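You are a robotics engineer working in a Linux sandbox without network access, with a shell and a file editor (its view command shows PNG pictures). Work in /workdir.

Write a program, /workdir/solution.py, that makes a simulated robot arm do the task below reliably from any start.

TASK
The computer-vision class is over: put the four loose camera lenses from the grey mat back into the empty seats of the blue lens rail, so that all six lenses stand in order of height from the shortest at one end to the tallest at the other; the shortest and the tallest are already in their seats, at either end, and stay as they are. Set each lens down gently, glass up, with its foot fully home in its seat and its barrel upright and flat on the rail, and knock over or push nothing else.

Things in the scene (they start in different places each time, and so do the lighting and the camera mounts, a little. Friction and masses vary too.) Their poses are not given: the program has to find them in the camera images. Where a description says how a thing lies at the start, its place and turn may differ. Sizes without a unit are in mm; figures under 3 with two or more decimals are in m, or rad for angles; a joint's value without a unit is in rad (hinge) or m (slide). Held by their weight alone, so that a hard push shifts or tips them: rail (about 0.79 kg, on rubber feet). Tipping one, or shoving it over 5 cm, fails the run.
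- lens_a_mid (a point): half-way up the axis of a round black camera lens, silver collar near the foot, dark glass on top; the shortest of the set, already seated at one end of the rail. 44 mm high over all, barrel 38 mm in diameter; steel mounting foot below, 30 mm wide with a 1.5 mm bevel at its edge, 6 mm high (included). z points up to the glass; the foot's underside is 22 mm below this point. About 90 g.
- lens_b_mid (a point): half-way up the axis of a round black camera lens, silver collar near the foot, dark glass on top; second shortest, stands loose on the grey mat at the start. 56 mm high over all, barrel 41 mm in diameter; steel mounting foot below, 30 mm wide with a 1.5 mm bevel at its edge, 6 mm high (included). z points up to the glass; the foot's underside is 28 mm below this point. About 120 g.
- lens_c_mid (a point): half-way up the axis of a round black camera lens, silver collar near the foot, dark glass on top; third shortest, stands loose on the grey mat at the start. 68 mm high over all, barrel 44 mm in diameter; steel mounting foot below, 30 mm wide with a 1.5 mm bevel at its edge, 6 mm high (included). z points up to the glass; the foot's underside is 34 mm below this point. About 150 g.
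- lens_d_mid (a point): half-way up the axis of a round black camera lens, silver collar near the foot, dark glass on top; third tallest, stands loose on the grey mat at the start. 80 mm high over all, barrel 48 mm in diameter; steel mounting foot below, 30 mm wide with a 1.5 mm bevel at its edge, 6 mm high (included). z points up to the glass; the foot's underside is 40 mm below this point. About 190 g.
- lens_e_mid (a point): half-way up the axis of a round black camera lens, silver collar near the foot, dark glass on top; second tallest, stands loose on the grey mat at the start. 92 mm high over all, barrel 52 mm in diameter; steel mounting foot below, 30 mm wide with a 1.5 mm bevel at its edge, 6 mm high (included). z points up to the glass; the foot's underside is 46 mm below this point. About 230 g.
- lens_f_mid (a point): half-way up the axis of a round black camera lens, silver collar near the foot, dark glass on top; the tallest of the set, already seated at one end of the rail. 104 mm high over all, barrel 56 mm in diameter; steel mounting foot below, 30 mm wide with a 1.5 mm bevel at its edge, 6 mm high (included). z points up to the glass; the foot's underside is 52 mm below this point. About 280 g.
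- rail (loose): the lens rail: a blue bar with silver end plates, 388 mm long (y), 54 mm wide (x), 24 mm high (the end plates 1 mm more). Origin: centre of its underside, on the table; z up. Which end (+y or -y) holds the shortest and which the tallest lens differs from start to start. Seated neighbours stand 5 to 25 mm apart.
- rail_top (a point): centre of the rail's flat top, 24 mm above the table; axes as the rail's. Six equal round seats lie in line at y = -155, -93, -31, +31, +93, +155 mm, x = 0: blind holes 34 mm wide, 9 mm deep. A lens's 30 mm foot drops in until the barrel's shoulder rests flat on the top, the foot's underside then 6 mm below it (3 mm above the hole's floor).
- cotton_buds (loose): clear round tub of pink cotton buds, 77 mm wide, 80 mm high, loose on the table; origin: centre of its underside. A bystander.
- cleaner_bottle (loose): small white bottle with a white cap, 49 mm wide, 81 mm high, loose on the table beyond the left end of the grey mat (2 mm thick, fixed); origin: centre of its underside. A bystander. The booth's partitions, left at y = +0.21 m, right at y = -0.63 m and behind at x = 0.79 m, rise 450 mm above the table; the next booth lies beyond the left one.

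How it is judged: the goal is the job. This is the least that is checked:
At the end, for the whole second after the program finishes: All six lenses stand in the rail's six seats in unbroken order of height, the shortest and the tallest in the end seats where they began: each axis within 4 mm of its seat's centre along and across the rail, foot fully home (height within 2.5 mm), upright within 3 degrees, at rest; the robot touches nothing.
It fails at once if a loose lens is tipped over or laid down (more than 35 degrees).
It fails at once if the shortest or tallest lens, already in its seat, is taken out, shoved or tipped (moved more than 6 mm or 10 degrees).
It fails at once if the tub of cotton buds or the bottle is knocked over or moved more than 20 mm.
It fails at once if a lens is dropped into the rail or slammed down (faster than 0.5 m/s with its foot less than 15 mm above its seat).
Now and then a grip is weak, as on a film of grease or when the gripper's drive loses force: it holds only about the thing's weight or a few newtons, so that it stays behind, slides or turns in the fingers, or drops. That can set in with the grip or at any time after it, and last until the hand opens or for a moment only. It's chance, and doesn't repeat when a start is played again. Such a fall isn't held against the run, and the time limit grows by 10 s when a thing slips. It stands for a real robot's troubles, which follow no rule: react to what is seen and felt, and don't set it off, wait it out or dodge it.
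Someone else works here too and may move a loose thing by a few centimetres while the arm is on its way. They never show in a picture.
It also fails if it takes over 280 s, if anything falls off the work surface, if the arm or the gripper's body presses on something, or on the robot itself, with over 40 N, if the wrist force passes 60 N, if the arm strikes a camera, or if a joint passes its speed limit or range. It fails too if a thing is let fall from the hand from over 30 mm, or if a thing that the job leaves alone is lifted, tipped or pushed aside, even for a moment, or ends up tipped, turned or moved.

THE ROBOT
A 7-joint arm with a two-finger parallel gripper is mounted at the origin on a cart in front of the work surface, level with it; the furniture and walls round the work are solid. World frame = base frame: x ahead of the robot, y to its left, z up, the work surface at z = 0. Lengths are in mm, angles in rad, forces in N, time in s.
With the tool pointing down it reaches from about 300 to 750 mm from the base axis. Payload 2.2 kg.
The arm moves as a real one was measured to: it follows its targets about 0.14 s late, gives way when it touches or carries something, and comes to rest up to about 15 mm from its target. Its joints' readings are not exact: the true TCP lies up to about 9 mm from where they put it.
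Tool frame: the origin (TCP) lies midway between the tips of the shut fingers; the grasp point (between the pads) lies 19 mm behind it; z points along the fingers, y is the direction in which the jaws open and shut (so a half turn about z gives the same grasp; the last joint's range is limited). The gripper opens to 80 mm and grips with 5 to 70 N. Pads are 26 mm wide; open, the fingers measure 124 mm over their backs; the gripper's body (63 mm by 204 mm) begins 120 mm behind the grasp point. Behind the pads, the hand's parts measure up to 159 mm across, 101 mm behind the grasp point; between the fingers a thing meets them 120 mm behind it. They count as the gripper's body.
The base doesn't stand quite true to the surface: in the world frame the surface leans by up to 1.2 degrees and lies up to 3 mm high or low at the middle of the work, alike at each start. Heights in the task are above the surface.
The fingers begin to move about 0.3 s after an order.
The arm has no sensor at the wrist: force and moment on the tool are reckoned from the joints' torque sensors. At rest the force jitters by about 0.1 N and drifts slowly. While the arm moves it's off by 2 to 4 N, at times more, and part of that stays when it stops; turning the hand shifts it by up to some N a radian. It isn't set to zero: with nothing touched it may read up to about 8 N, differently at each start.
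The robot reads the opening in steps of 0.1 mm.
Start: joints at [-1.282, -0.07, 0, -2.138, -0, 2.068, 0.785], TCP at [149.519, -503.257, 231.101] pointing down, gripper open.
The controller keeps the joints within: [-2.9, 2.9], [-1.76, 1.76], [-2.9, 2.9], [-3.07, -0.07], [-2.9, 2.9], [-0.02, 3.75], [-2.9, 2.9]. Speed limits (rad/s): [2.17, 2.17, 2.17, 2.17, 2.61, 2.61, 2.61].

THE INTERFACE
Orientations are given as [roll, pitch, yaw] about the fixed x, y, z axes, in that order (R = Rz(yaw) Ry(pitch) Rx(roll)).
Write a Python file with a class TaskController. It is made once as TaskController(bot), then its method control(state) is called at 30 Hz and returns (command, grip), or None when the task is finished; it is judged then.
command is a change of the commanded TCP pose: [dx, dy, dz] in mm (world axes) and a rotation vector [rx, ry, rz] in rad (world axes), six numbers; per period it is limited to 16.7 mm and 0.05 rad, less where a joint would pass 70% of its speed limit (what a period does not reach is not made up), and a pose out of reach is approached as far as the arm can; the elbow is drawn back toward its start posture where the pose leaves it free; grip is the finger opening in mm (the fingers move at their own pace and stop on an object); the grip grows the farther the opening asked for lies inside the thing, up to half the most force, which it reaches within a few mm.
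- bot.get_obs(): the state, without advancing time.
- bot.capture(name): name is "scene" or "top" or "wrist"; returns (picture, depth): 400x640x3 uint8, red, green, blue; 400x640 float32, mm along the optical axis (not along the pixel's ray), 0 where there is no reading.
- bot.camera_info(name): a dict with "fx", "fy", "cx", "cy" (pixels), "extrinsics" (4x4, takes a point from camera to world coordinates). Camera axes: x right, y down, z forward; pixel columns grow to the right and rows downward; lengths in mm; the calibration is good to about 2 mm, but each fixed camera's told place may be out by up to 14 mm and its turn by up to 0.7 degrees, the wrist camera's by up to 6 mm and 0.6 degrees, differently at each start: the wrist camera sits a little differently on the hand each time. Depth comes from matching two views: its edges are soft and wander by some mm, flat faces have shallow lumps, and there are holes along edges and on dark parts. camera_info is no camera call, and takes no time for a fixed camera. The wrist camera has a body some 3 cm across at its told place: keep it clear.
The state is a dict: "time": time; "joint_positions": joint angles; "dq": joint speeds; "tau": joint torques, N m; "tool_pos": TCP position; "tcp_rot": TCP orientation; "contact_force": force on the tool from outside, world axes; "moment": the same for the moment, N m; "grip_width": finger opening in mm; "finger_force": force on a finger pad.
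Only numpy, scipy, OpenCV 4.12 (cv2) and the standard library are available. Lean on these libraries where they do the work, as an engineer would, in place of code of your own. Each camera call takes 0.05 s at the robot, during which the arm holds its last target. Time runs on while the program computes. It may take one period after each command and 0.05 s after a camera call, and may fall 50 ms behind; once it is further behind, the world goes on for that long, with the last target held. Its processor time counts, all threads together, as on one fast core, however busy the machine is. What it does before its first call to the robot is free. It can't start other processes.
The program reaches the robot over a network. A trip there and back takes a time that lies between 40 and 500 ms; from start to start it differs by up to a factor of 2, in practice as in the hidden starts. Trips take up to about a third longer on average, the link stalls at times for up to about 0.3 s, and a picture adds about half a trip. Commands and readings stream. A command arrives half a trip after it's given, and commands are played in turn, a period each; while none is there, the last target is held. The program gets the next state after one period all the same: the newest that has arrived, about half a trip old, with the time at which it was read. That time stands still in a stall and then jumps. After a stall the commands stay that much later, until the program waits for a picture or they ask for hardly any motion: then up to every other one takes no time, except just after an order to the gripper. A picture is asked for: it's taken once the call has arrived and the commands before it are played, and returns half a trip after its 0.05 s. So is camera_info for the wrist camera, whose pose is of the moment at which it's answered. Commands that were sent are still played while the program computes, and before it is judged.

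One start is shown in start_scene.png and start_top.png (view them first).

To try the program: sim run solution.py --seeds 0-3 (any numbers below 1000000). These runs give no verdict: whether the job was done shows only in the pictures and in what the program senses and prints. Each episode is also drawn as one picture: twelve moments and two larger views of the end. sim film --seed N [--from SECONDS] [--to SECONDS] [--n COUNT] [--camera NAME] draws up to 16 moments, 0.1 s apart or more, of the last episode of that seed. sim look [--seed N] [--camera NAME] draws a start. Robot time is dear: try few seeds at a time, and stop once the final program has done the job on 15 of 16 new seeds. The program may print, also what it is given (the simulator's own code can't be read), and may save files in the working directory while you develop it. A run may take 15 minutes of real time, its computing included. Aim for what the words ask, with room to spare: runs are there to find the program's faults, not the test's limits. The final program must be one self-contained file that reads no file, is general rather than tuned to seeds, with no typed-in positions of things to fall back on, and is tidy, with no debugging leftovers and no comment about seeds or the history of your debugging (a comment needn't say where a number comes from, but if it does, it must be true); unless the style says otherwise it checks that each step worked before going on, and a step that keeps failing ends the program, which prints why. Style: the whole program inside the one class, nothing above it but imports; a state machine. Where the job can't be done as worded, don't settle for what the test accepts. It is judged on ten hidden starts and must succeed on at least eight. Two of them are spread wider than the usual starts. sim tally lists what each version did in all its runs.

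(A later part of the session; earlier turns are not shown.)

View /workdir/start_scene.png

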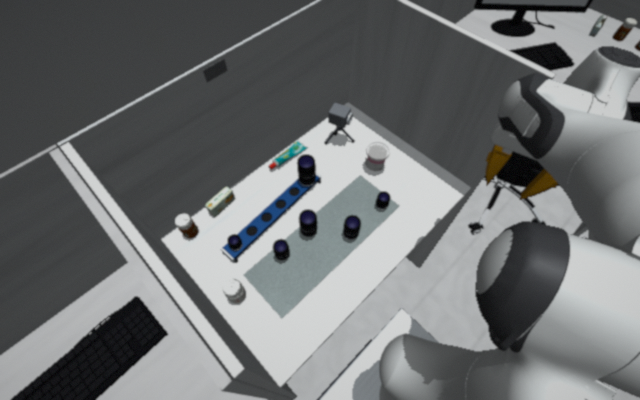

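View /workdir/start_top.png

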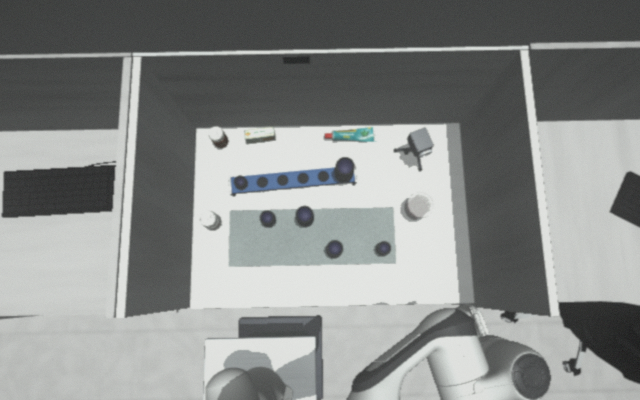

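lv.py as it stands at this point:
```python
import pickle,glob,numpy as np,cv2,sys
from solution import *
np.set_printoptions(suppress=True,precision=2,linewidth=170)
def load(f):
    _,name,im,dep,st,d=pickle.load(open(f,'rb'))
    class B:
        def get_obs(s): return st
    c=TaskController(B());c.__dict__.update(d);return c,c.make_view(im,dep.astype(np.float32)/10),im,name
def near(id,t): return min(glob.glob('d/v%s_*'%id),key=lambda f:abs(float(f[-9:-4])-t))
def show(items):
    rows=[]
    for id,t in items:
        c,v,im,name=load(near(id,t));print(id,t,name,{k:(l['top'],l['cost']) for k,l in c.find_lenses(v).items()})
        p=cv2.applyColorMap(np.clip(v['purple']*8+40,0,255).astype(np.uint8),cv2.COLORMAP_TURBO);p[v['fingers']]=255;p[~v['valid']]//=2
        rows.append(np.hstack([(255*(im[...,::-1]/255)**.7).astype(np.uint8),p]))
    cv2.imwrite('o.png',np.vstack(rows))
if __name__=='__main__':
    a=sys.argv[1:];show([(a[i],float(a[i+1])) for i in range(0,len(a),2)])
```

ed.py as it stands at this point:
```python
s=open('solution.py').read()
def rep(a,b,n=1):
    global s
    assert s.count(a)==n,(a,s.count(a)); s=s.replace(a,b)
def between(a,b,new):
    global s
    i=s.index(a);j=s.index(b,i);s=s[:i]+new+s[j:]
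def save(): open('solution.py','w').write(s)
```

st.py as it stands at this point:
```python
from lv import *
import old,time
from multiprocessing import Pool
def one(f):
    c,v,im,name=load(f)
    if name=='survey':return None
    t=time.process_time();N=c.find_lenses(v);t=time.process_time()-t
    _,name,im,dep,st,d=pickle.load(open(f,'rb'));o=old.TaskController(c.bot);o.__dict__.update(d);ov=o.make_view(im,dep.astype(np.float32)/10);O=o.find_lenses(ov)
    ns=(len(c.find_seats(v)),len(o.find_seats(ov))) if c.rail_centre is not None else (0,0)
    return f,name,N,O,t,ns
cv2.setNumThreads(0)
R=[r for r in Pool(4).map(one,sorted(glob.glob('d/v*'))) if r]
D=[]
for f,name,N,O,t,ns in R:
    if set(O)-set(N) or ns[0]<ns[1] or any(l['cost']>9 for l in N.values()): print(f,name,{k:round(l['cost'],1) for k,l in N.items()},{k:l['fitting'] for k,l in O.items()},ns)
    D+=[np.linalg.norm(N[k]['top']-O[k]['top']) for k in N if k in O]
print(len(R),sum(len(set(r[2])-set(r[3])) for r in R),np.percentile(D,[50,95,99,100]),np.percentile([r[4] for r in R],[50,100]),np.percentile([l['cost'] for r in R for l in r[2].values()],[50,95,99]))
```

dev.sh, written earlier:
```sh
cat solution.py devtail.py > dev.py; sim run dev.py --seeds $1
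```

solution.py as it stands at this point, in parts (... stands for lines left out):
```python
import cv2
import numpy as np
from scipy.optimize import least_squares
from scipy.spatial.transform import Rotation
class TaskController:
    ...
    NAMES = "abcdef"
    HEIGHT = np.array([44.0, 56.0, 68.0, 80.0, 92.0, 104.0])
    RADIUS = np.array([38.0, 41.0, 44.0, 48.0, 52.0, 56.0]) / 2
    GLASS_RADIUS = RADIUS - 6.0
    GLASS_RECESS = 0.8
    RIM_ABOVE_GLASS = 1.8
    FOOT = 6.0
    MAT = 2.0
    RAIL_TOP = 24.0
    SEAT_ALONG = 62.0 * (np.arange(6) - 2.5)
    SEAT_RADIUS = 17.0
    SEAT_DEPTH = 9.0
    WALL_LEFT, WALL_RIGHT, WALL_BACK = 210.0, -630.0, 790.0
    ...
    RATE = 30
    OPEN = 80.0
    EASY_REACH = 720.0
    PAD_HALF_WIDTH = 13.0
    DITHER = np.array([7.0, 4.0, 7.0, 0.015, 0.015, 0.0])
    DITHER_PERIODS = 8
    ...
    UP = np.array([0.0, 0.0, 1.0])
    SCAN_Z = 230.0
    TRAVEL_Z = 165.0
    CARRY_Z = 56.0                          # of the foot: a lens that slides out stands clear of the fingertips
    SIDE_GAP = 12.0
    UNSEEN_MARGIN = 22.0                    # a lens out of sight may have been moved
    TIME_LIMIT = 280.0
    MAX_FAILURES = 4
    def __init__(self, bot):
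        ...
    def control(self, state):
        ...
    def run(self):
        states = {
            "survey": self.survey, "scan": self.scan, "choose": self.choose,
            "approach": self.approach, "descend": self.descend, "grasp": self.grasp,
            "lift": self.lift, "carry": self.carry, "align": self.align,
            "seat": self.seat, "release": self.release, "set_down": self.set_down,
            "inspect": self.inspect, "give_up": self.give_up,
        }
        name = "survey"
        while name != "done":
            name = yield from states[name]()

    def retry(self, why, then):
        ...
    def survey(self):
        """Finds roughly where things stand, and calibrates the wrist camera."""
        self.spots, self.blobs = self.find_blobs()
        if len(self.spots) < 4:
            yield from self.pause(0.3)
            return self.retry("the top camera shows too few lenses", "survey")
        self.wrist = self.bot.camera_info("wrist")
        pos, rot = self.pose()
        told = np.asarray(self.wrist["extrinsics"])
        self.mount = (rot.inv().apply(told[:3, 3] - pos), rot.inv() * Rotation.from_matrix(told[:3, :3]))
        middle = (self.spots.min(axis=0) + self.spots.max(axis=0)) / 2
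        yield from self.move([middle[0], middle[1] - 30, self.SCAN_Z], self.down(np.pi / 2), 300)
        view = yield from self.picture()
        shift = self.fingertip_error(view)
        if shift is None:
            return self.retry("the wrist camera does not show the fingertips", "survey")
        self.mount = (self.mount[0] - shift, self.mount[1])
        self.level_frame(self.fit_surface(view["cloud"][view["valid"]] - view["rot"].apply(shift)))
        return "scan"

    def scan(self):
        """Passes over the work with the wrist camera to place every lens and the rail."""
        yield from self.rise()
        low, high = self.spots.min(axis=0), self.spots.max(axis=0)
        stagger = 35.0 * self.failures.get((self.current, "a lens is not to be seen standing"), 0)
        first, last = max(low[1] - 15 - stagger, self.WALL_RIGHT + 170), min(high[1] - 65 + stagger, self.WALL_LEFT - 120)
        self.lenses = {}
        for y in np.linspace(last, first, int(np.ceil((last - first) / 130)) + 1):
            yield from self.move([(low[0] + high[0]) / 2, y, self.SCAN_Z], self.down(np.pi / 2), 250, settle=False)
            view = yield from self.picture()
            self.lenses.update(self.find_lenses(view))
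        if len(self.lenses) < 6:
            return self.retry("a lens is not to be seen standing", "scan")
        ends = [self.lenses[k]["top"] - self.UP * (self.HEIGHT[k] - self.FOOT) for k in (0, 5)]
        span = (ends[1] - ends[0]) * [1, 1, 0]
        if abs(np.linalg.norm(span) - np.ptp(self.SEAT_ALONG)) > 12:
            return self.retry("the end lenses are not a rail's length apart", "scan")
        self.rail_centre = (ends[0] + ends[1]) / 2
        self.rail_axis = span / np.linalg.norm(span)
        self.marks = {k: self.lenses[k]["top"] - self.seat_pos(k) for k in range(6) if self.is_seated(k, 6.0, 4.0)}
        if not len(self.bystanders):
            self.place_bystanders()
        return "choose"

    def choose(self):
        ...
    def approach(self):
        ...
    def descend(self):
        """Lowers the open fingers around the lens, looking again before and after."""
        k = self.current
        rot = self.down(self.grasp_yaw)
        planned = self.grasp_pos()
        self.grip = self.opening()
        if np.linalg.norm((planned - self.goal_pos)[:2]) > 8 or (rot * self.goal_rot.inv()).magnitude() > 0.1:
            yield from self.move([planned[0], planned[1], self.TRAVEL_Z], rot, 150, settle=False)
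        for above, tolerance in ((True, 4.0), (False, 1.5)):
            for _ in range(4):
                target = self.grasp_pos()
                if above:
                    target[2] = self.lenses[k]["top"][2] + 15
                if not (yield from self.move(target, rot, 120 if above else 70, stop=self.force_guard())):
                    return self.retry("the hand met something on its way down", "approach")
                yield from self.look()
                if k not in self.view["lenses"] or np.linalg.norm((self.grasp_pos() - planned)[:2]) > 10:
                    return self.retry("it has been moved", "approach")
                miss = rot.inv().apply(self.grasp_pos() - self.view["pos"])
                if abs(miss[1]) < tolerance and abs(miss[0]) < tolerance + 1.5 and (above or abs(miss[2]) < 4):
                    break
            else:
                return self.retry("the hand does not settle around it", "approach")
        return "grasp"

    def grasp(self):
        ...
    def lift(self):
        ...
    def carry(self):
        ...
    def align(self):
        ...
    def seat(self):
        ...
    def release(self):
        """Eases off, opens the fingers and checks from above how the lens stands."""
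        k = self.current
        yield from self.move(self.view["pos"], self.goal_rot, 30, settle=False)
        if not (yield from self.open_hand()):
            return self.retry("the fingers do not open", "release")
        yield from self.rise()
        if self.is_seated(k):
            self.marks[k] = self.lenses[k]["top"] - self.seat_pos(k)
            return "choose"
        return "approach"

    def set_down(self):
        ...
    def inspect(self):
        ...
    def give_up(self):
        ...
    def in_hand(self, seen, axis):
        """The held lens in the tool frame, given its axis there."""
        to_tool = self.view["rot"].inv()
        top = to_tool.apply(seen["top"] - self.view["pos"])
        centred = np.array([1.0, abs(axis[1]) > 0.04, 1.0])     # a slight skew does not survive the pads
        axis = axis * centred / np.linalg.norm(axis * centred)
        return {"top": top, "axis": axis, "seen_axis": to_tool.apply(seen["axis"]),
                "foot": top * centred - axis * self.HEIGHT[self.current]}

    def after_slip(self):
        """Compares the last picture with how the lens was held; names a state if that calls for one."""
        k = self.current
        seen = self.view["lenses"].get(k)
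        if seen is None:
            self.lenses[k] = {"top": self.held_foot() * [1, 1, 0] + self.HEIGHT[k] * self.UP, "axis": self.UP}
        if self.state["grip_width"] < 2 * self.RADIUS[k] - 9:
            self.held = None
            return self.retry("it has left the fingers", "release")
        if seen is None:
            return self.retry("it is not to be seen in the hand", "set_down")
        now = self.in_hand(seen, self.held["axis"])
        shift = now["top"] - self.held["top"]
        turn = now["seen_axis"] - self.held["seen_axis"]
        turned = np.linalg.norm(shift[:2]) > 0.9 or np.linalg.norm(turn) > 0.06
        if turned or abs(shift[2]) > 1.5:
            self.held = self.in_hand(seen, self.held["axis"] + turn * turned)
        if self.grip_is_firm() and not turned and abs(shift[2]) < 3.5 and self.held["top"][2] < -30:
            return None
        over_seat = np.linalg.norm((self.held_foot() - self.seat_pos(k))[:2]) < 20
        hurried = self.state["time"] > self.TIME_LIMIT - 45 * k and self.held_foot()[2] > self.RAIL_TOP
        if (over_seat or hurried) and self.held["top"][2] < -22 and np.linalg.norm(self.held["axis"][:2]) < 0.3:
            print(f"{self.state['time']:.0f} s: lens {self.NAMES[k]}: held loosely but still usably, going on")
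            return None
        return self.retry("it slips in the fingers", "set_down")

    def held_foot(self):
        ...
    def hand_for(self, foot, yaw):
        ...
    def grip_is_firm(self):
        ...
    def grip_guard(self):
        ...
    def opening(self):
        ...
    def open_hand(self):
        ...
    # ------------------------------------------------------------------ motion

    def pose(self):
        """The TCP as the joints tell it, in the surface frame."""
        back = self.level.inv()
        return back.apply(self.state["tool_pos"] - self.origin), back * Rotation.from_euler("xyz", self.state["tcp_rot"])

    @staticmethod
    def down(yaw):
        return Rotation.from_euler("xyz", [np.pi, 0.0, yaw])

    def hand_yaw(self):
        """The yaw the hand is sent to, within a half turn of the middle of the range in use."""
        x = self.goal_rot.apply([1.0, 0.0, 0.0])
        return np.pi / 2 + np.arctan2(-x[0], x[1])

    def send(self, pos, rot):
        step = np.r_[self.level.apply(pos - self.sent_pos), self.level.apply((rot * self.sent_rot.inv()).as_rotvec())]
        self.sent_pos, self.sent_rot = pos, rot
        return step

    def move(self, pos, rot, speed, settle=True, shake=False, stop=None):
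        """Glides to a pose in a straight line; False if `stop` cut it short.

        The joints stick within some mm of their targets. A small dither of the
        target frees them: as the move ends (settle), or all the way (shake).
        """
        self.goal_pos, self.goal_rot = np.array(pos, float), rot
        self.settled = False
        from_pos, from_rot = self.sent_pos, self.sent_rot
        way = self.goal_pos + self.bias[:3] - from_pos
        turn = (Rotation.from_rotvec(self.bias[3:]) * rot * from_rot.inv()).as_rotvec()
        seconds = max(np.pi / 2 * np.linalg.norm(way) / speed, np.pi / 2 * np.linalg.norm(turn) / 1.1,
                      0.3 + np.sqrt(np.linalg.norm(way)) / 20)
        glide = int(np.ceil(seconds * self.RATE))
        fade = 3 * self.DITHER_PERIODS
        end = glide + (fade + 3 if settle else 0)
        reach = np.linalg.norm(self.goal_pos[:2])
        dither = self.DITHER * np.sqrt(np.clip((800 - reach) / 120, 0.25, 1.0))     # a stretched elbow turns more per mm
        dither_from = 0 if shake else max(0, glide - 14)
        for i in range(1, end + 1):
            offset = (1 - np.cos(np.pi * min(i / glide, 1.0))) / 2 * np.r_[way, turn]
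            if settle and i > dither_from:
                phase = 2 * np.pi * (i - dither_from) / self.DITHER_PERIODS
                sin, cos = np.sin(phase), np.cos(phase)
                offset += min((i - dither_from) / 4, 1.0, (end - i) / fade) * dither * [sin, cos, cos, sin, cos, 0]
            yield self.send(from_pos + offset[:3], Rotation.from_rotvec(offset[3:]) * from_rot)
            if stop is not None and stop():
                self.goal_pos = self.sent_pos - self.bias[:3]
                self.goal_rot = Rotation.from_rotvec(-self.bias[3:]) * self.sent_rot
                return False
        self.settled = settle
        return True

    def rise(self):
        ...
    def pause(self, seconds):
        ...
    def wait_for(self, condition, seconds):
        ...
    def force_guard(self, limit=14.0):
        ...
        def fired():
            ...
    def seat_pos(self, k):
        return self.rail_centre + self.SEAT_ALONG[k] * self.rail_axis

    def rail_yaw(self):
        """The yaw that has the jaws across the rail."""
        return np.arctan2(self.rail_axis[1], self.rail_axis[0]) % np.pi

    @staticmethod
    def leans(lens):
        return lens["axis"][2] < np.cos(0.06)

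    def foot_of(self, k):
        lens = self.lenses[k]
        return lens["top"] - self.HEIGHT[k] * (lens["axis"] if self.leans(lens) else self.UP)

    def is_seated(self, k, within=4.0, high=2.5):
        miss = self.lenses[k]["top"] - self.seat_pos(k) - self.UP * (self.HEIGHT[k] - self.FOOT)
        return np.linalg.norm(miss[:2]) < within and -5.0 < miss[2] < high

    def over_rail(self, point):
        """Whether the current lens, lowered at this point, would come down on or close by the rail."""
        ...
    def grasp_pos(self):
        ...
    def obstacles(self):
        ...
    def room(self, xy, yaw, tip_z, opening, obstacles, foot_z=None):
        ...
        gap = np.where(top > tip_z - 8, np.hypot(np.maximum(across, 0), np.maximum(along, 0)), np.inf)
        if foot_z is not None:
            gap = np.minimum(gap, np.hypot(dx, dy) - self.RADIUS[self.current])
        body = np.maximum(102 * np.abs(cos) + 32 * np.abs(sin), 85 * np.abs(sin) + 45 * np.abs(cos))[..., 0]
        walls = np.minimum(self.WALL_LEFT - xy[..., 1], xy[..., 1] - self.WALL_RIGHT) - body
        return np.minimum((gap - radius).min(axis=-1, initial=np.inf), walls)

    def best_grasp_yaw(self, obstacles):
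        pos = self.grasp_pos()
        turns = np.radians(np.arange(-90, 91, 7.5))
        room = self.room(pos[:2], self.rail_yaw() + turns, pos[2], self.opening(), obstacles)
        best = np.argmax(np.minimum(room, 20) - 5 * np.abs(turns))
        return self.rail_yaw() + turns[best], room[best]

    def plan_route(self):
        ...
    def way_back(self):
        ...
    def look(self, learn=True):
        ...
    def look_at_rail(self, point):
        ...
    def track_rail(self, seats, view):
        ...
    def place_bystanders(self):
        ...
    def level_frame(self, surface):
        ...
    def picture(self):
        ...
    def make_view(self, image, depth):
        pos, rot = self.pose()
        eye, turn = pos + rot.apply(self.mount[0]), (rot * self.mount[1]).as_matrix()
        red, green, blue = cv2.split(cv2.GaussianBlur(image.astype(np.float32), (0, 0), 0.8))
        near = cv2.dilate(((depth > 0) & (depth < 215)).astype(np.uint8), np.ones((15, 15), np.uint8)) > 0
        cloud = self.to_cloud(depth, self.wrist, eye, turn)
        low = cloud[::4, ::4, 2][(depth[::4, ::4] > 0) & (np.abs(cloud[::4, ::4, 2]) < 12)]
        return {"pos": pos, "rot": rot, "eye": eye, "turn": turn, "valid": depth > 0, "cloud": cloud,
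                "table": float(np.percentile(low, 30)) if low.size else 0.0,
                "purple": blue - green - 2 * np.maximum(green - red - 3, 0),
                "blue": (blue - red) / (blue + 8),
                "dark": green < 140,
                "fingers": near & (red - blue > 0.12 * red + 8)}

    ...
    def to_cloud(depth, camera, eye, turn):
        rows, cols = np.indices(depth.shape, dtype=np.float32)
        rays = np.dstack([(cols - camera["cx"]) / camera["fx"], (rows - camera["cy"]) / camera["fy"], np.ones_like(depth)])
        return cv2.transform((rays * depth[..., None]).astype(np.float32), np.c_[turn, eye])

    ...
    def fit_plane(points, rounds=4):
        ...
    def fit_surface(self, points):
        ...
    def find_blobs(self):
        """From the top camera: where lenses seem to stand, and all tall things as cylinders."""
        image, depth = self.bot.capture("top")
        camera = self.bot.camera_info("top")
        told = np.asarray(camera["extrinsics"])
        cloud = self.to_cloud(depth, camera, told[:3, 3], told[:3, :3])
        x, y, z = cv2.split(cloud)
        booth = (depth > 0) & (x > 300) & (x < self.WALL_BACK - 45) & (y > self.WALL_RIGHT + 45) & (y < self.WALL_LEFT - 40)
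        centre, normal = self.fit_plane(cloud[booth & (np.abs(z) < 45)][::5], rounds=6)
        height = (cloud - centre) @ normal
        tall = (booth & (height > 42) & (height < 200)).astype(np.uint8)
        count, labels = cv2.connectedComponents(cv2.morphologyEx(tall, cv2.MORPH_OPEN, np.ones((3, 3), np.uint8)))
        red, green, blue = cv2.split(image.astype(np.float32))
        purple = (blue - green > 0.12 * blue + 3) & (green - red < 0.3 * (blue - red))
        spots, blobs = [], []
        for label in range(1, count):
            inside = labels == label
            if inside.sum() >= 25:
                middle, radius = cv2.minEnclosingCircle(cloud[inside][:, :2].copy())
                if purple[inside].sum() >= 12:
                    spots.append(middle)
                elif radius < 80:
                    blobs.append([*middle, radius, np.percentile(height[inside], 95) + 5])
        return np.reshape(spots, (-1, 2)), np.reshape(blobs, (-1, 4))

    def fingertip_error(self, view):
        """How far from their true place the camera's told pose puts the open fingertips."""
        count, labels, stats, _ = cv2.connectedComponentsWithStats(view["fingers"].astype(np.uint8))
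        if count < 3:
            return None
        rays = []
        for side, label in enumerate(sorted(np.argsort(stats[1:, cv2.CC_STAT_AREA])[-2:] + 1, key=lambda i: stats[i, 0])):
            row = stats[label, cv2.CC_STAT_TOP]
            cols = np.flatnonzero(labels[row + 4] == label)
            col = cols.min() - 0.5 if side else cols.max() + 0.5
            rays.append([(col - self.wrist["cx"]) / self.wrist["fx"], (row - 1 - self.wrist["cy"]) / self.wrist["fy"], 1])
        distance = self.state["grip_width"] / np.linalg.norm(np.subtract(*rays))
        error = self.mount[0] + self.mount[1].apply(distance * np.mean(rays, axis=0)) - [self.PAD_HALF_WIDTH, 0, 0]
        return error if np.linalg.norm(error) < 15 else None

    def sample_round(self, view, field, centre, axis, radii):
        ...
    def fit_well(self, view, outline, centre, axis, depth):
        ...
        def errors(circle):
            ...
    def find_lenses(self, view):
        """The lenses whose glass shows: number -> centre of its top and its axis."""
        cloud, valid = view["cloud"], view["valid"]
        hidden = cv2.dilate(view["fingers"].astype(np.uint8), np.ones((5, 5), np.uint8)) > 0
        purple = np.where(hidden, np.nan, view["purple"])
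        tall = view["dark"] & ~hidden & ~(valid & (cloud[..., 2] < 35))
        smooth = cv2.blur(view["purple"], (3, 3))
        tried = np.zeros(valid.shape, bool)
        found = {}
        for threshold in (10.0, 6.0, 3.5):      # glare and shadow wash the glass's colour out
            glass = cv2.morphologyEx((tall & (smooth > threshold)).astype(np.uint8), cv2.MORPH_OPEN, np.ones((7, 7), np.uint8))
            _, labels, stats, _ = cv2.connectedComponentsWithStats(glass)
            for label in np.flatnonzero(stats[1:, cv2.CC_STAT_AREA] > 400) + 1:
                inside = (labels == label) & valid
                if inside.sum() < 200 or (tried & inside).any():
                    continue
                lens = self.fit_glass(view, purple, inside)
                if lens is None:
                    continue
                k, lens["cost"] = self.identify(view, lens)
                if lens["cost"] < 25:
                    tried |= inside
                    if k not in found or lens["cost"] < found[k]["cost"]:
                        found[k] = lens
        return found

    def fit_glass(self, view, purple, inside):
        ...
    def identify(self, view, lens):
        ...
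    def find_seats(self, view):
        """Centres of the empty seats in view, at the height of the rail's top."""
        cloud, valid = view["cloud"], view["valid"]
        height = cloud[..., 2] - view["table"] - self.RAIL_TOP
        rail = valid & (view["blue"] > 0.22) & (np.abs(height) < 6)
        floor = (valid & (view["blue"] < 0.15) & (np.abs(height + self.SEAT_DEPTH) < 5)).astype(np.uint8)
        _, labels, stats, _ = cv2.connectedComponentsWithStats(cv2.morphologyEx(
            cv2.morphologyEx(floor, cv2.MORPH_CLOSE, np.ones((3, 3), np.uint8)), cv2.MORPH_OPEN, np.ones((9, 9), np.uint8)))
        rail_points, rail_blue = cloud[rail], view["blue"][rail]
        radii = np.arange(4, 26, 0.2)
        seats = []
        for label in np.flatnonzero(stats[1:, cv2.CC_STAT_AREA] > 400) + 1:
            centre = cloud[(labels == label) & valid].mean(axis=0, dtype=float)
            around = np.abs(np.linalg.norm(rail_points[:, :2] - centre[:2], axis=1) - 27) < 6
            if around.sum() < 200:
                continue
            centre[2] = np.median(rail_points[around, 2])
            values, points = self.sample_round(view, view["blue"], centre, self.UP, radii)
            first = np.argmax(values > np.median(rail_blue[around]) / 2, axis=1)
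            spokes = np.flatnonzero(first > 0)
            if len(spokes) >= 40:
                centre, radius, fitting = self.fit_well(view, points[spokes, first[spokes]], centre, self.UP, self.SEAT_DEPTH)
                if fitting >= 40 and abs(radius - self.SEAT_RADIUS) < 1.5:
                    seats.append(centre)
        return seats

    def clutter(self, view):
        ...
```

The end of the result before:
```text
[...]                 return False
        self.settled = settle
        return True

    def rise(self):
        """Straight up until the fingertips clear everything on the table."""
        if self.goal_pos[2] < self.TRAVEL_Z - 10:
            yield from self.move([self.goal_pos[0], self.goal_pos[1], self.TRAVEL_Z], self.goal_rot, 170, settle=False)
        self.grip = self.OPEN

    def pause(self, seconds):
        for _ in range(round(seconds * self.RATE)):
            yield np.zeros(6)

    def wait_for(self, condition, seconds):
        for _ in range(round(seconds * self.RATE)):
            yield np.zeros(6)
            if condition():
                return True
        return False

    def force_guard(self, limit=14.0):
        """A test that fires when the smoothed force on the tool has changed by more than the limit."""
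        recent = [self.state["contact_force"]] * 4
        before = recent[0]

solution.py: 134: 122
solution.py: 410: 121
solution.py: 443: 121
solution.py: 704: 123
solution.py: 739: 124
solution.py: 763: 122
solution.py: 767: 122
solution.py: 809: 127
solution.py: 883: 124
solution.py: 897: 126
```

```bash
cd /workdir; cat > tip.py <<'E'
from lv import *
from multiprocessing import Pool
def one(f):
    st=pickle.load(open(f,'rb'))[4]
    if st['grip_width']<79 or st['tool_pos'][2]<160: return None
    c,v,im,name=load(f)
    if name=='survey': return None
    e=c.fingertip_error(v);return f.split('/')[-1][1:-10],np.full(3,99.) if e is None else e,f
cv2.setNumThreads(0)
R=[r for r in Pool(4).map(one,sorted(glob.glob('d/old/v*')+glob.glob('d/v*'))) if r]
for id in sorted({r[0] for r in R}):
    A=np.array([r[1] for r in R if r[0]==id]);print(id,len(A),A.min(0),np.median(A,0),A.max(0))
E
OMP_NUM_THREADS=1 python3 tip.py
```

```text
20622_1371 15 [ 0.   -0.07 -1.06] [ 0.1   0.07 -1.06] [1.11 0.44 1.1 ]
20622_1373 15 [ 0.21 -0.33 -2.03] [ 0.39 -0.23 -1.  ] [0.51 0.1  0.05]
20622_1375 16 [-0.14  0.   -3.01] [ 0.07  0.25 -2.04] [0.63 0.59 0.  ]
20622_1376 15 [-0.42 -0.36 -1.09] [-0.1  0.   0. ] [0.21 0.36 2.1 ]
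20968_1490 16 [-0.66 -0.01 -8.16] [ 0.07  0.07 -0.99] [3.27 0.65 2.99]
20968_1492 14 [-0.36  0.08 -7.09] [-0.    0.08 -1.15] [1.29 0.56 2.12]
20968_1493 14 [-0.32 -0.15  0.  ] [0. 0. 0.] [0.   0.36 2.07]
20968_1494 14 [-0.37 -0.34 -0.98] [ 0.14 -0.14 -0.49] [0.29 0.09 2.03]
21177_1531 19 [-0.51 -0.25 -2.04] [ 0.09  0.09 -1.05] [0.38 0.78 1.03]
21190_1539 17 [ -0.28  -0.42 -14.26] [ 1.95  0.36 -0.07] [99. 99. 99.]
21209_1547 14 [-0.53 -0.44 -0.05] [-0.36 -0.1   0.99] [-0.19 -0.    2.18]
21248_1558 19 [-0.43  0.07 -1.2 ] [-0.32  0.07 -1.19] [ 0.1   0.44 -0.1 ]
21576_1761 11 [-0.56 -0.42 -9.16] [0.   0.29 0.  ] [2.27 1.04 1.92]
21824_1784 31 [-0.65 -0.07 -1.2 ] [-0.32  0.07 -1.14] [0.32 0.44 1.05]
22051_1805 17 [-0.51 -0.25 -2.04] [ 0.09  0.09 -1.05] [0.38 0.18 0.96]
22354_1891 14 [ -0.28  -0.42 -13.1 ] [ 0.    0.   -0.02] [4.86 1.1  2.01]
22595_1915 32 [-0.43 -0.07 -1.2 ] [-0.32  0.07 -1.14] [0.32 0.44 1.05]
```

```bash
cd /workdir; python3 - <<'E'
from ed import *
rep('''"fingers": near & (red - blue > 0.12 * red + 8)}''','''"fingers": near & (red - blue > np.where(depth < 215, 0.08 * red + 2, 0.12 * red + 8))}''')
rep('''        return error if np.linalg.norm(error) < 15 else None''','''        level = abs(rays[0][1] - rays[1][1]) * distance < 2
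        return error if level and np.linalg.norm(error) < 10 else None''')
between('        centred = np.array','    def after_slip','''        return {"top": top, "axis": axis, "seen_axis": to_tool.apply(seen["axis"]),
                "foot": top - axis * self.HEIGHT[self.current]}

''')
rep('''        top = to_tool.apply(seen["top"] - self.view["pos"])
''','''        top = to_tool.apply(seen["top"] - self.view["pos"])
        axis = axis / np.linalg.norm(axis)
''')
rep('"survey": self.survey, "scan": self.scan, "choose": self.choose,','"survey": self.survey, "calibrate": self.calibrate, "scan": self.scan, "choose": self.choose,')
rep('"""Finds roughly where things stand, and calibrates the wrist camera."""','"""Finds roughly where things stand while the arm is still out of the way."""')
rep('''        middle = (self.spots.min(axis=0) + self.spots.max(axis=0)) / 2
        yield from self.move([middle[0], middle[1] - 30, self.SCAN_Z], self.down(np.pi / 2), 300)
''','''        return "calibrate"

    def calibrate(self):
        """Corrects the wrist camera's place by the fingertips, and levels the frame on the table."""
        why = "the wrist camera does not show the fingertips clearly"
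        tries = self.failures.get((None, why), 0)
        middle = (self.spots.min(axis=0) + self.spots.max(axis=0)) / 2 + [-25 * tries, 40 * tries - 30]
        yield from self.move([*middle, self.SCAN_Z], self.down(np.pi / 2 - 0.4 * tries), 300)
''')
rep('self.retry("the wrist camera does not show the fingertips", "survey")','self.retry(why, "calibrate")')
rep('''        stagger = 35.0 * self.failures.get((self.current, "a lens is not to be seen standing"), 0)
        first, last = max(low[1] - 15 - stagger, self.WALL_RIGHT + 170), min(high[1] - 65 + stagger, self.WALL_LEFT - 120)
''','''        why = "a lens is not to be seen standing"
        wider = 35.0 * self.failures.get((self.current, why), 0)
        first = max(low[1] - 15 - wider, self.WALL_RIGHT + 170)
        last = min(high[1] - 65 + wider, self.WALL_LEFT - 120)
''')
rep('self.retry("a lens is not to be seen standing", "scan")','self.retry(why, "scan")')
rep('''                    return self.retry("it has been moved", "approach")
''','''                    return self.retry("it is not where the fingers are", "approach")
                if above and self.grasp_room(np.array(self.grasp_yaw), self.obstacles()) < 0:
                    return self.retry("something is in the fingers' way", "approach")
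''')
rep('''    def best_grasp_yaw(self, obstacles):
        pos = self.grasp_pos()
''','''    def grasp_room(self, yaw, obstacles):
        pos = self.grasp_pos()
        return self.room(pos[:2], yaw, pos[2], self.opening(), obstacles)

    def best_grasp_yaw(self, obstacles):
''')
rep("room = self.room(pos[:2], self.rail_yaw() + turns, pos[2], self.opening(), obstacles)","room = self.grasp_room(self.rail_yaw() + turns, obstacles)")
rep('''        return back.apply(self.state["tool_pos"] - self.origin), back * Rotation.from_euler("xyz", self.state["tcp_rot"])''','''        rot = Rotation.from_euler("xyz", self.state["tcp_rot"])
        return back.apply(self.state["tool_pos"] - self.origin), back * rot''')
rep("1.0))     # a stretched elbow turns more per mm","1.0))   # a stretched elbow turns more")
rep('"""Eases off, opens the fingers and checks from above how the lens stands."""','"""Eases off, opens the fingers and withdraws."""')
rep('''        rays = np.dstack([(cols - camera["cx"]) / camera["fx"], (rows - camera["cy"]) / camera["fy"], np.ones_like(depth)])
        return cv2.transform((rays * depth[..., None]).astype(np.float32), np.c_[turn, eye])''','''        x, y = (cols - camera["cx"]) / camera["fx"], (rows - camera["cy"]) / camera["fy"]
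        return cv2.transform(np.dstack([x * depth, y * depth, depth]).astype(np.float32), np.c_[turn, eye])''')
rep('''        booth = (depth > 0) & (x > 300) & (x < self.WALL_BACK - 45) & (y > self.WALL_RIGHT + 45) & (y < self.WALL_LEFT - 40)''','''        booth = (depth > 0) & (x > 300) & (x < self.WALL_BACK - 45)
        booth &= (y > self.WALL_RIGHT + 45) & (y < self.WALL_LEFT - 40)''')
rep('''        for side, label in enumerate(sorted(np.argsort(stats[1:, cv2.CC_STAT_AREA])[-2:] + 1, key=lambda i: stats[i, 0])):''','''        largest = np.argsort(stats[1:, cv2.CC_STAT_AREA])[-2:] + 1
        for side, label in enumerate(largest[np.argsort(stats[largest, cv2.CC_STAT_LEFT])]):''')
rep('''            rays.append([(col - self.wrist["cx"]) / self.wrist["fx"], (row - 1 - self.wrist["cy"]) / self.wrist["fy"], 1])''','''            rays.append([(col - self.wrist["cx"]) / self.wrist["fx"],
                         (row - 1 - self.wrist["cy"]) / self.wrist["fy"], 1.0])''')
rep('''            glass = cv2.morphologyEx((tall & (smooth > threshold)).astype(np.uint8), cv2.MORPH_OPEN, np.ones((7, 7), np.uint8))
            _, labels, stats, _ = cv2.connectedComponentsWithStats(glass)
            for label in np.flatnonzero(stats[1:, cv2.CC_STAT_AREA] > 400) + 1:
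                inside = (labels == label) & valid
''','''            for patch in self.patches(tall & (smooth > threshold), 7, 400):
                inside = patch & valid
''')
between('        floor = (valid & (view["blue"] < 0.15)','        rail_points,','''        floor = valid & (view["blue"] < 0.15) & (np.abs(height + self.SEAT_DEPTH) < 5)
        floor = cv2.morphologyEx(floor.astype(np.uint8), cv2.MORPH_CLOSE, np.ones((3, 3), np.uint8))
''')
rep('''        for label in np.flatnonzero(stats[1:, cv2.CC_STAT_AREA] > 400) + 1:
            centre = cloud[(labels == label) & valid].mean''','''        for patch in self.patches(floor, 9, 400):
            centre = cloud[patch & valid].mean''')
between('        tall = (booth & (height > 42)','        red, green, blue = cv2.split(image.astype','')
between('        for label in range(1, count):\n            inside = labels == label','        return np.reshape(spots','''        for patch in self.patches(booth & (height > 42) & (height < 200), 3, 24):
            middle, radius = cv2.minEnclosingCircle(cloud[patch][:, :2].copy())
            if purple[patch].sum() >= 12:
                spots.append(middle)
            elif radius < 80:
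                blobs.append([*middle, radius, np.percentile(height[patch], 95) + 5])
''')
rep('''    @staticmethod
    def fit_plane''','''    @staticmethod
    def patches(mask, width, area):
        """The connected parts of a mask that are at least so wide and so large, in pixels."""
        opened = cv2.morphologyEx(mask.astype(np.uint8), cv2.MORPH_OPEN, np.ones((width, width), np.uint8))
        _, labels, stats, _ = cv2.connectedComponentsWithStats(opened)
        return [labels == label for label in np.flatnonzero(stats[1:, cv2.CC_STAT_AREA] > area) + 1]

    @staticmethod
    def fit_plane''')
rep('''            if len(spokes) >= 40:
                centre, radius, fitting = self.fit_well(view, points[spokes, first[spokes]], centre, self.UP, self.SEAT_DEPTH)
''','''            if len(spokes) >= 40:
                outline = points[spokes, first[spokes]]
                centre, radius, fitting = self.fit_well(view, outline, centre, self.UP, self.SEAT_DEPTH)
''')
save()
E
awk 'length>120{print FNR": "$0}' solution.py; OMP_NUM_THREADS=1 python3 tip.py; sed -i "s#glob.glob('d/v\*')#glob.glob('d/old/v2[01]*')[::2]#" st.py;  OMP_NUM_THREADS=1 python3 st.py | tail -20
```

```text
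20622_1371 15 [-0.31 -0.08 -1.01] [0.31 0.07 0.  ] [99. 99. 99.]
20622_1373 15 [-0.19 -0.1  -0.9 ] [0.21 0.   1.06] [0.72 0.23 2.22]
20622_1375 16 [-0.22  0.17 -1.99] [ 0.28  0.52 -0.97] [0.56 0.95 1.06]
20622_1376 15 [-1.07  0.    0.01] [-0.1   0.14  1.07] [0.21 0.73 4.19]
20968_1490 16 [-0.74 -0.   -1.03] [0.03 0.22 0.04] [99. 99. 99.]
20968_1492 14 [-0.72  0.   -1.02] [-0.25  0.27  0.49] [0.28 0.44 3.28]
20968_1493 14 [-0.32 -0.07  1.  ] [-0.14  0.29  2.06] [-0.05  0.36  3.2 ]
20968_1494 14 [-0.46 -0.27  0.  ] [0.1  0.   0.05] [0.34 0.   3.09]
21177_1531 19 [-0.3  -0.34 -1.01] [-0.09  0.35  1.  ] [0.3  1.13 2.08]
21190_1539 17 [-0.72  0.22  0.96] [-0.14  0.36  2.01] [0.06 1.02 3.99]
21209_1547 14 [-0.51 -0.44  0.05] [-0.1  -0.1   1.09] [ 0.22 -0.    3.28]
21248_1558 19 [-0.43  0.07 -1.09] [-0.22  0.44 -0.06] [ 0.1   0.44 -0.  ]
21576_1761 11 [-0.51  0.22  2.02] [-0.22  0.65  3.04] [-0.15  1.02  4.03]
21824_1784 31 [-0.65  0.07 -1.14] [-0.22  0.44 -0.1 ] [0.11 0.44 2.12]
22051_1805 17 [-0.6  -0.   -0.01] [0.   0.35 0.05] [0.21 0.43 2.02]
22354_1891 14 [-0.51  0.22  2.01] [-0.22  0.65  3.04] [99. 99. 99.]
22595_1915 32 [-0.65  0.   -1.14] [-0.22  0.44 -0.06] [0.1  0.44 2.12]
d/old/v21248_1558_115.3.pkl choose {3: np.float64(1.3), 2: np.float64(1.0), 0: np.float64(0.2)} {3: np.int64(45), 2: np.int64(72), 1: np.int64(72)} (1, 1)
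d/old/v21248_1558_118.8.pkl approach {0: np.float64(0.5)} {1: np.int64(72)} (1, 1)
d/old/v21248_1558_122.3.pkl approach {0: np.float64(0.5)} {1: np.int64(72)} (1, 1)
d/old/v21248_1558_125.6.pkl approach {0: np.float64(0.5)} {1: np.int64(72)} (0, 0)
d/old/v21824_1784_134.8.pkl approach {3: np.float64(1.2), 0: np.float64(0.2)} {3: np.int64(72), 1: np.int64(72)} (2, 2)
d/old/v21824_1784_141.4.pkl scan {3: np.float64(0.9), 0: np.float64(0.1)} {3: np.int64(72), 1: np.int64(42)} (0, 0)
d/old/v21824_1784_170.3.pkl scan {3: np.float64(0.7), 0: np.float64(0.5)} {3: np.int64(72), 1: np.int64(47)} (2, 2)
380 16 [0.09 0.29 0.44 0.56] [0.03 0.1 ] [0.75 1.96 4.16]
```

```bash
cd /workdir; sim run solution.py --seeds 100-107
```

```text
seed 100: ran (151.47 s, 1.86 s of it while the program computed)
  peaks (forces smoothed over 0.04 s; joint_speed as a share of its limit): {'wrist_N': 7.9, 'joint_speed': 0.36}
  printed:
    150 s: all six lenses are home, in order of height
seed 101: ran (162.46 s, 1.03 s of it while the program computed)
  peaks (forces smoothed over 0.04 s; joint_speed as a share of its limit): {'wrist_N': 6.97, 'joint_speed': 0.42}
  printed:
    30 s: lens e: the grip is not firm
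    161 s: all six lenses are home, in order of height
seed 102: ran (146.37 s, 1.57 s of it while the program computed)
  peaks (forces smoothed over 0.04 s; joint_speed as a share of its limit): {'wrist_N': 8.55, 'joint_speed': 0.33}; upsets: ['lens_b was moved 26 mm at 3.3 s']
  printed:
    116 s: lens b: the grip is not firm
    145 s: all six lenses are home, in order of height
seed 103: ran (170.07 s, 1.88 s of it while the program computed)
  peaks (forces smoothed over 0.04 s; joint_speed as a share of its limit): {'wrist_N': 7.89, 'joint_speed': 0.42}; upsets: ['lens_b was moved 18 mm at 4.3 s']
  printed:
    169 s: all six lenses are home, in order of height
seed 104: ran (162.87 s, 2.37 s of it while the program computed)
  peaks (forces smoothed over 0.04 s; joint_speed as a share of its limit): {'wrist_N': 8.17, 'joint_speed': 0.29}
  printed:
    161 s: all six lenses are home, in order of height
seed 105: ran (141.62 s, 1.95 s of it while the program computed)
  peaks (forces smoothed over 0.04 s; joint_speed as a share of its limit): {'wrist_N': 8.84, 'joint_speed': 0.34}; upsets: ['lens_b was moved 29 mm at 15.0 s']
  printed:
    82 s: lens c: the grip is not firm
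    114 s: lens b: the grip is not firm
    140 s: all six lenses are home, in order of height
seed 106: ran (166.17 s, 1.45 s of it while the program computed)
  peaks (forces smoothed over 0.04 s; joint_speed as a share of its limit): {'wrist_N': 7.25, 'joint_speed': 0.37}
  printed:
    165 s: all six lenses are home, in order of height
seed 107: ran (174.41 s, 2.35 s of it while the program computed)
  peaks (forces smoothed over 0.04 s; joint_speed as a share of its limit): {'wrist_N': 8.07, 'joint_speed': 0.37}
  printed:
    31 s: lens e: it slips in the fingers
    173 s: all six lenses are home, in order of height
seed 100 drawn, picture: /workdir/pics/film_33_100.png
seed 101 drawn, picture: /workdir/pics/film_33_101.png
seed 102 drawn, picture: /workdir/pics/film_33_102.png
seed 103 drawn, picture: /workdir/pics/film_33_103.png
seed 104 drawn, picture: /workdir/pics/film_33_104.png
seed 105 drawn, picture: /workdir/pics/film_33_105.png
seed 106 drawn, picture: /workdir/pics/film_33_106.png
seed 107 drawn, picture: /workdir/pics/film_33_107.png
8 run
```

```bash
cd /workdir; sim run solution.py --seeds 108-115; python3 -c "
import cv2,glob,numpy as np
a=[]
for s in range(100,116):
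    im=cv2.imread(sorted(glob.glob('pics/film_*_%d.png'%s))[-1]); t=im[675:,600:][120:340,130:470]; t=cv2.resize(t,None,fx=1.25,fy=1.25); cv2.putText(t,str(s),(5,265),0,.7,(0,0,255),2); a.append(t)
cv2.imwrite('o.png',np.vstack([np.hstack(a[i:i+4]) for i in range(0,16,4)]))"
```

View /workdir/o.png

```text
seed 108: ran (158.37 s, 1.41 s of it while the program computed)
  peaks (forces smoothed over 0.04 s; joint_speed as a share of its limit): {'wrist_N': 7.78, 'joint_speed': 0.46}; upsets: ['lens_b was moved 27 mm at 4.2 s']
  printed:
    157 s: all six lenses are home, in order of height
seed 109: ran (157.19 s, 1.81 s of it while the program computed)
  peaks (forces smoothed over 0.04 s; joint_speed as a share of its limit): {'wrist_N': 7.91, 'joint_speed': 0.38}
  printed:
    156 s: all six lenses are home, in order of height
seed 110: ran (151.32 s, 1.72 s of it while the program computed)
  peaks (forces smoothed over 0.04 s; joint_speed as a share of its limit): {'wrist_N': 8.57, 'joint_speed': 0.27}
  printed:
    150 s: all six lenses are home, in order of height
seed 111: ran (170.12 s, 1.07 s of it while the program computed)
  peaks (forces smoothed over 0.04 s; joint_speed as a share of its limit): {'wrist_N': 7.38, 'joint_speed': 0.32}
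  printed:
    93 s: lens c: it slips in the fingers
    169 s: all six lenses are home, in order of height
seed 112: ran (144.93 s, 1.13 s of it while the program computed)
  peaks (forces smoothed over 0.04 s; joint_speed as a share of its limit): {'wrist_N': 8.61, 'joint_speed': 0.38}
  printed:
    143 s: all six lenses are home, in order of height
seed 113: ran (148.6 s, 1.02 s of it while the program computed)
  peaks (forces smoothed over 0.04 s; joint_speed as a share of its limit): {'wrist_N': 10.0, 'joint_speed': 0.51}
  printed:
    147 s: all six lenses are home, in order of height
seed 114: ran (155.83 s, 1.5 s of it while the program computed)
  peaks (forces smoothed over 0.04 s; joint_speed as a share of its limit): {'wrist_N': 7.34, 'joint_speed': 0.37}
  printed:
    154 s: all six lenses are home, in order of height
seed 115: ran (178.28 s, 1.79 s of it while the program computed)
  peaks (forces smoothed over 0.04 s; joint_speed as a share of its limit): {'wrist_N': 6.41, 'joint_speed': 0.42}
  printed:
    177 s: all six lenses are home, in order of height
seed 108 drawn, picture: /workdir/pics/film_41_108.png
seed 109 drawn, picture: /workdir/pics/film_41_109.png
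seed 110 drawn, picture: /workdir/pics/film_41_110.png
seed 111 drawn, picture: /workdir/pics/film_41_111.png
seed 112 drawn, picture: /workdir/pics/film_41_112.png
seed 113 drawn, picture: /workdir/pics/film_41_113.png
seed 114 drawn, picture: /workdir/pics/film_41_114.png
seed 115 drawn, picture: /workdir/pics/film_41_115.png
8 run
```

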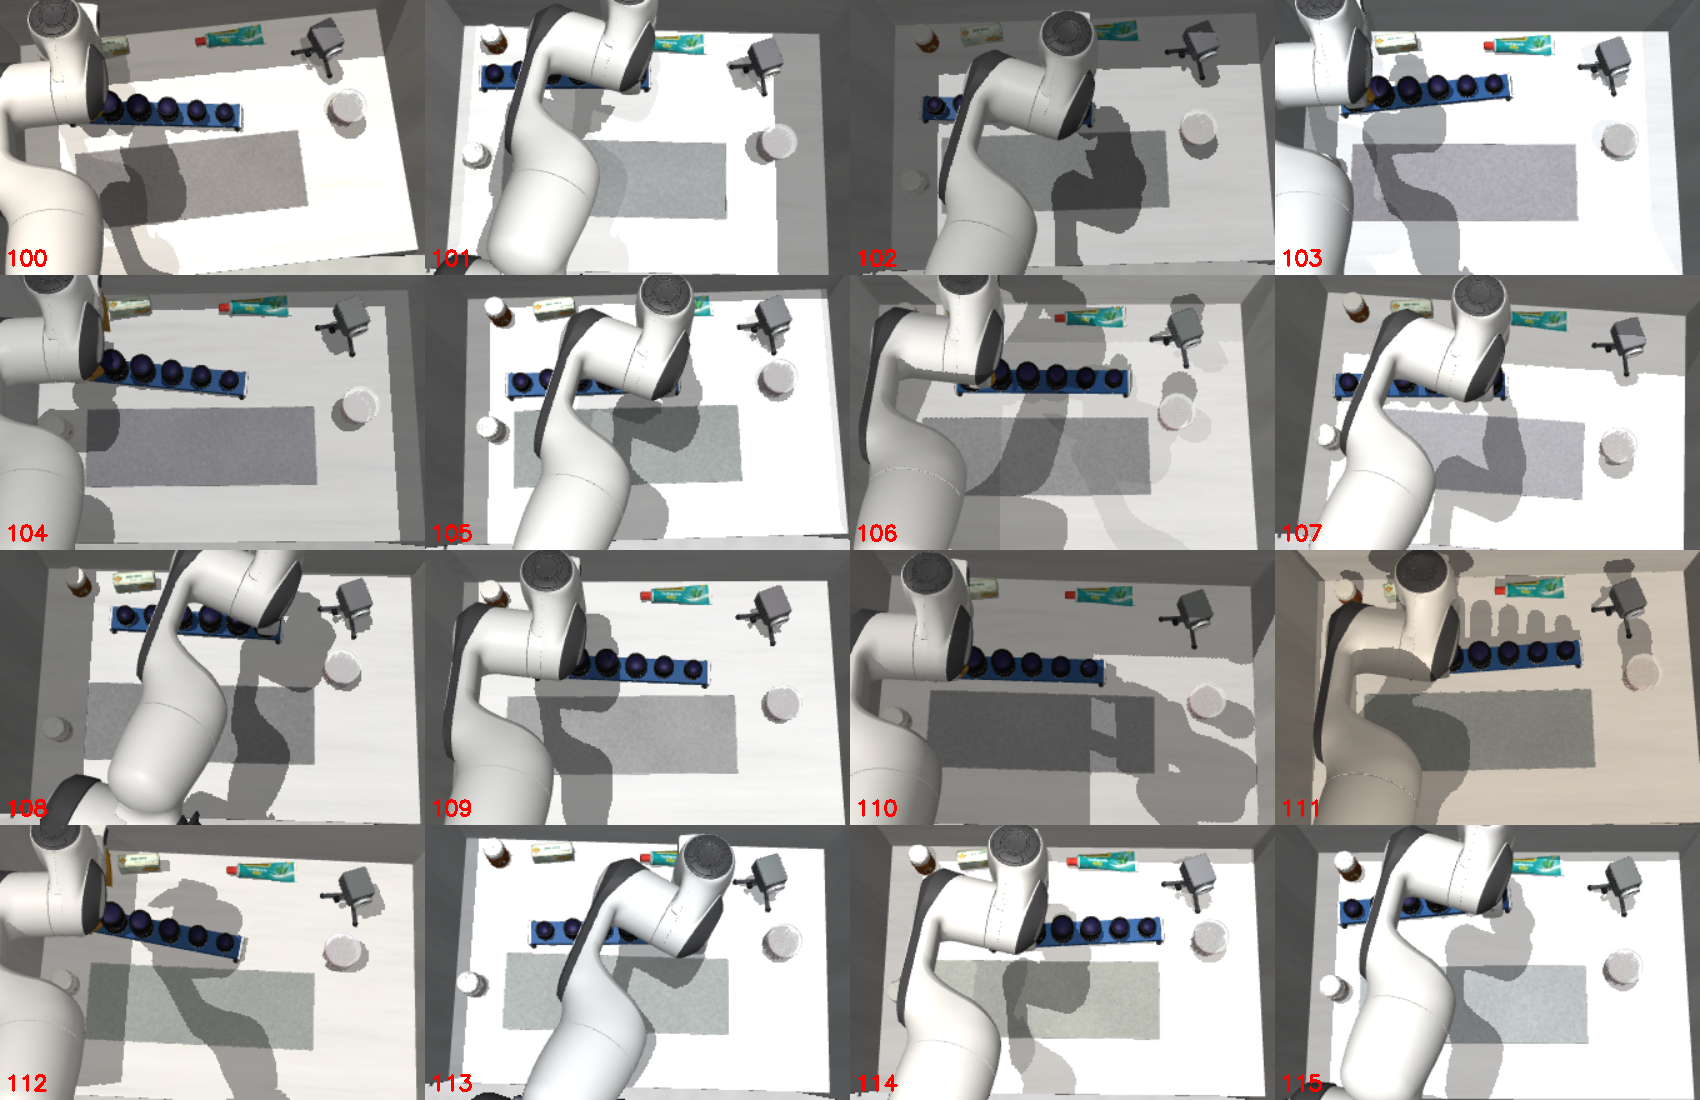

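```bash
cd /workdir; sim film --seed 107 --from 163 --to 174 --n 12 --camera wrist; cp $(ls -t pics/part_*107.png | head -1) o.png; sim tally; mkdir -p dev; mv probe*.py a.py v.py v2.py kin.py off.py devtail.py dev.py dev.sh lv.py st.py tip.py ed.py old.py inj.py i?.py p4.py dev/; rm -rf d o0.png o1.png o2.png __pycache__; grep -n "seed\|open(\|pickle" solution.py; python3 -c "
import ast;print([type(n).__name__ for n in ast.parse(open('solution.py').read()).body])"
```

View /workdir/o.png

```text
picture: /workdir/pics/part_2_107.png
versions 1-2: 4 runs
version 3, probe3.py: 1 runs, on seeds 2; peak wrist force 2 N, highest fall 0 mm, largest shift of a thing to be left alone 0 mm
version 4, dev.py: 1 runs, on seeds 0; peak wrist force 7 N, highest fall 0 mm, largest shift of a thing to be left alone 0 mm
version 5, probe3.py: 1 runs, on seeds 0; peak wrist force 2 N, highest fall 0 mm, largest shift of a thing to be left alone 0 mm
version 6, dev.py: 4 runs, on seeds 0-3; peak wrist force 9 N, highest fall 0 mm, largest shift of a thing to be left alone 0 mm
version 7, dev.py: 8 runs, on seeds 4-11; peak wrist force 9 N, highest fall 0 mm, largest shift of a thing to be left alone 0 mm
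version 8, i1.py: 1 runs, on seeds 9; peak wrist force 11 N, highest fall 9 mm, largest shift of a thing to be left alone 0 mm
version 9, i2.py: 1 runs, on seeds 11; peak wrist force 7 N, highest fall 25 mm, largest shift of a thing to be left alone 0 mm
version 10, i3.py: 1 runs, on seeds 8; peak wrist force 9 N, highest fall 19 mm, largest shift of a thing to be left alone 0 mm
version 11, i1.py: 1 runs, on seeds 9; peak wrist force 12 N, highest fall 20 mm, largest shift of a thing to be left alone 0 mm
version 12, i2.py: 1 runs, on seeds 11; peak wrist force 5 N, highest fall 40 mm, largest shift of a thing to be left alone 0 mm
version 13, p4.py: 1 runs, on seeds 11; peak wrist force 2 N, highest fall 0 mm, largest shift of a thing to be left alone 0 mm
version 14, solution.py as it stands: 16 runs, on seeds 100-115; peak wrist force 10 N, highest fall 0 mm, largest shift of a thing to be left alone 0 mm
['Import', 'Import', 'ImportFrom', 'ImportFrom', 'ClassDef']
```

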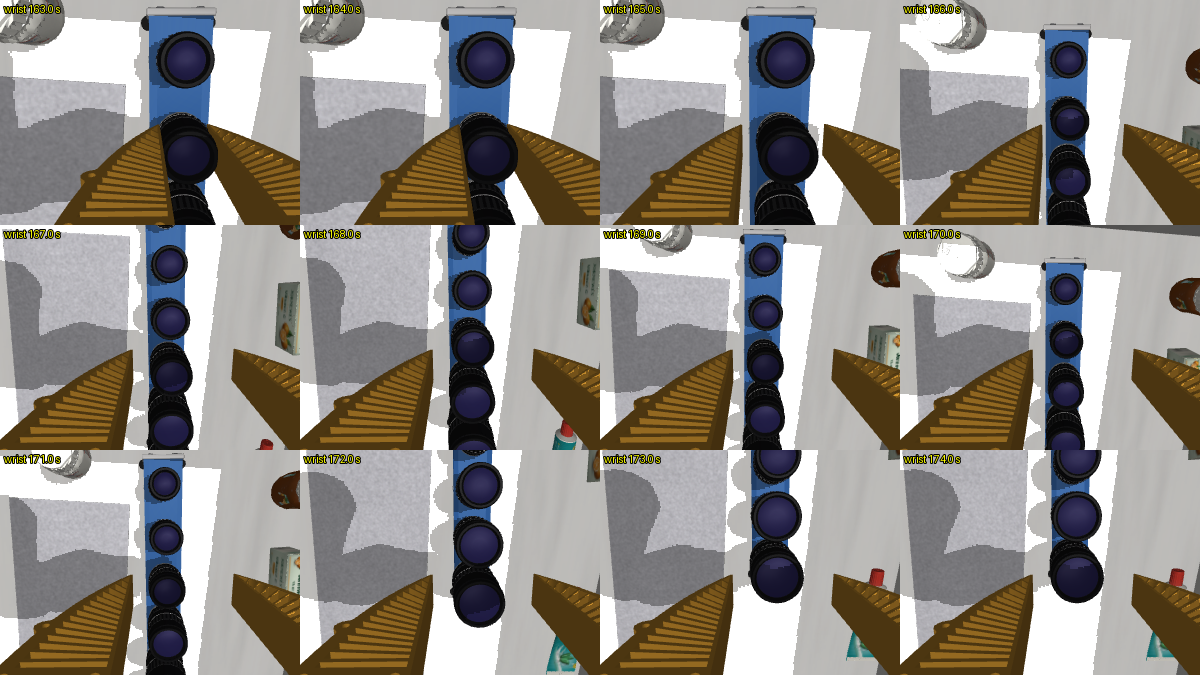

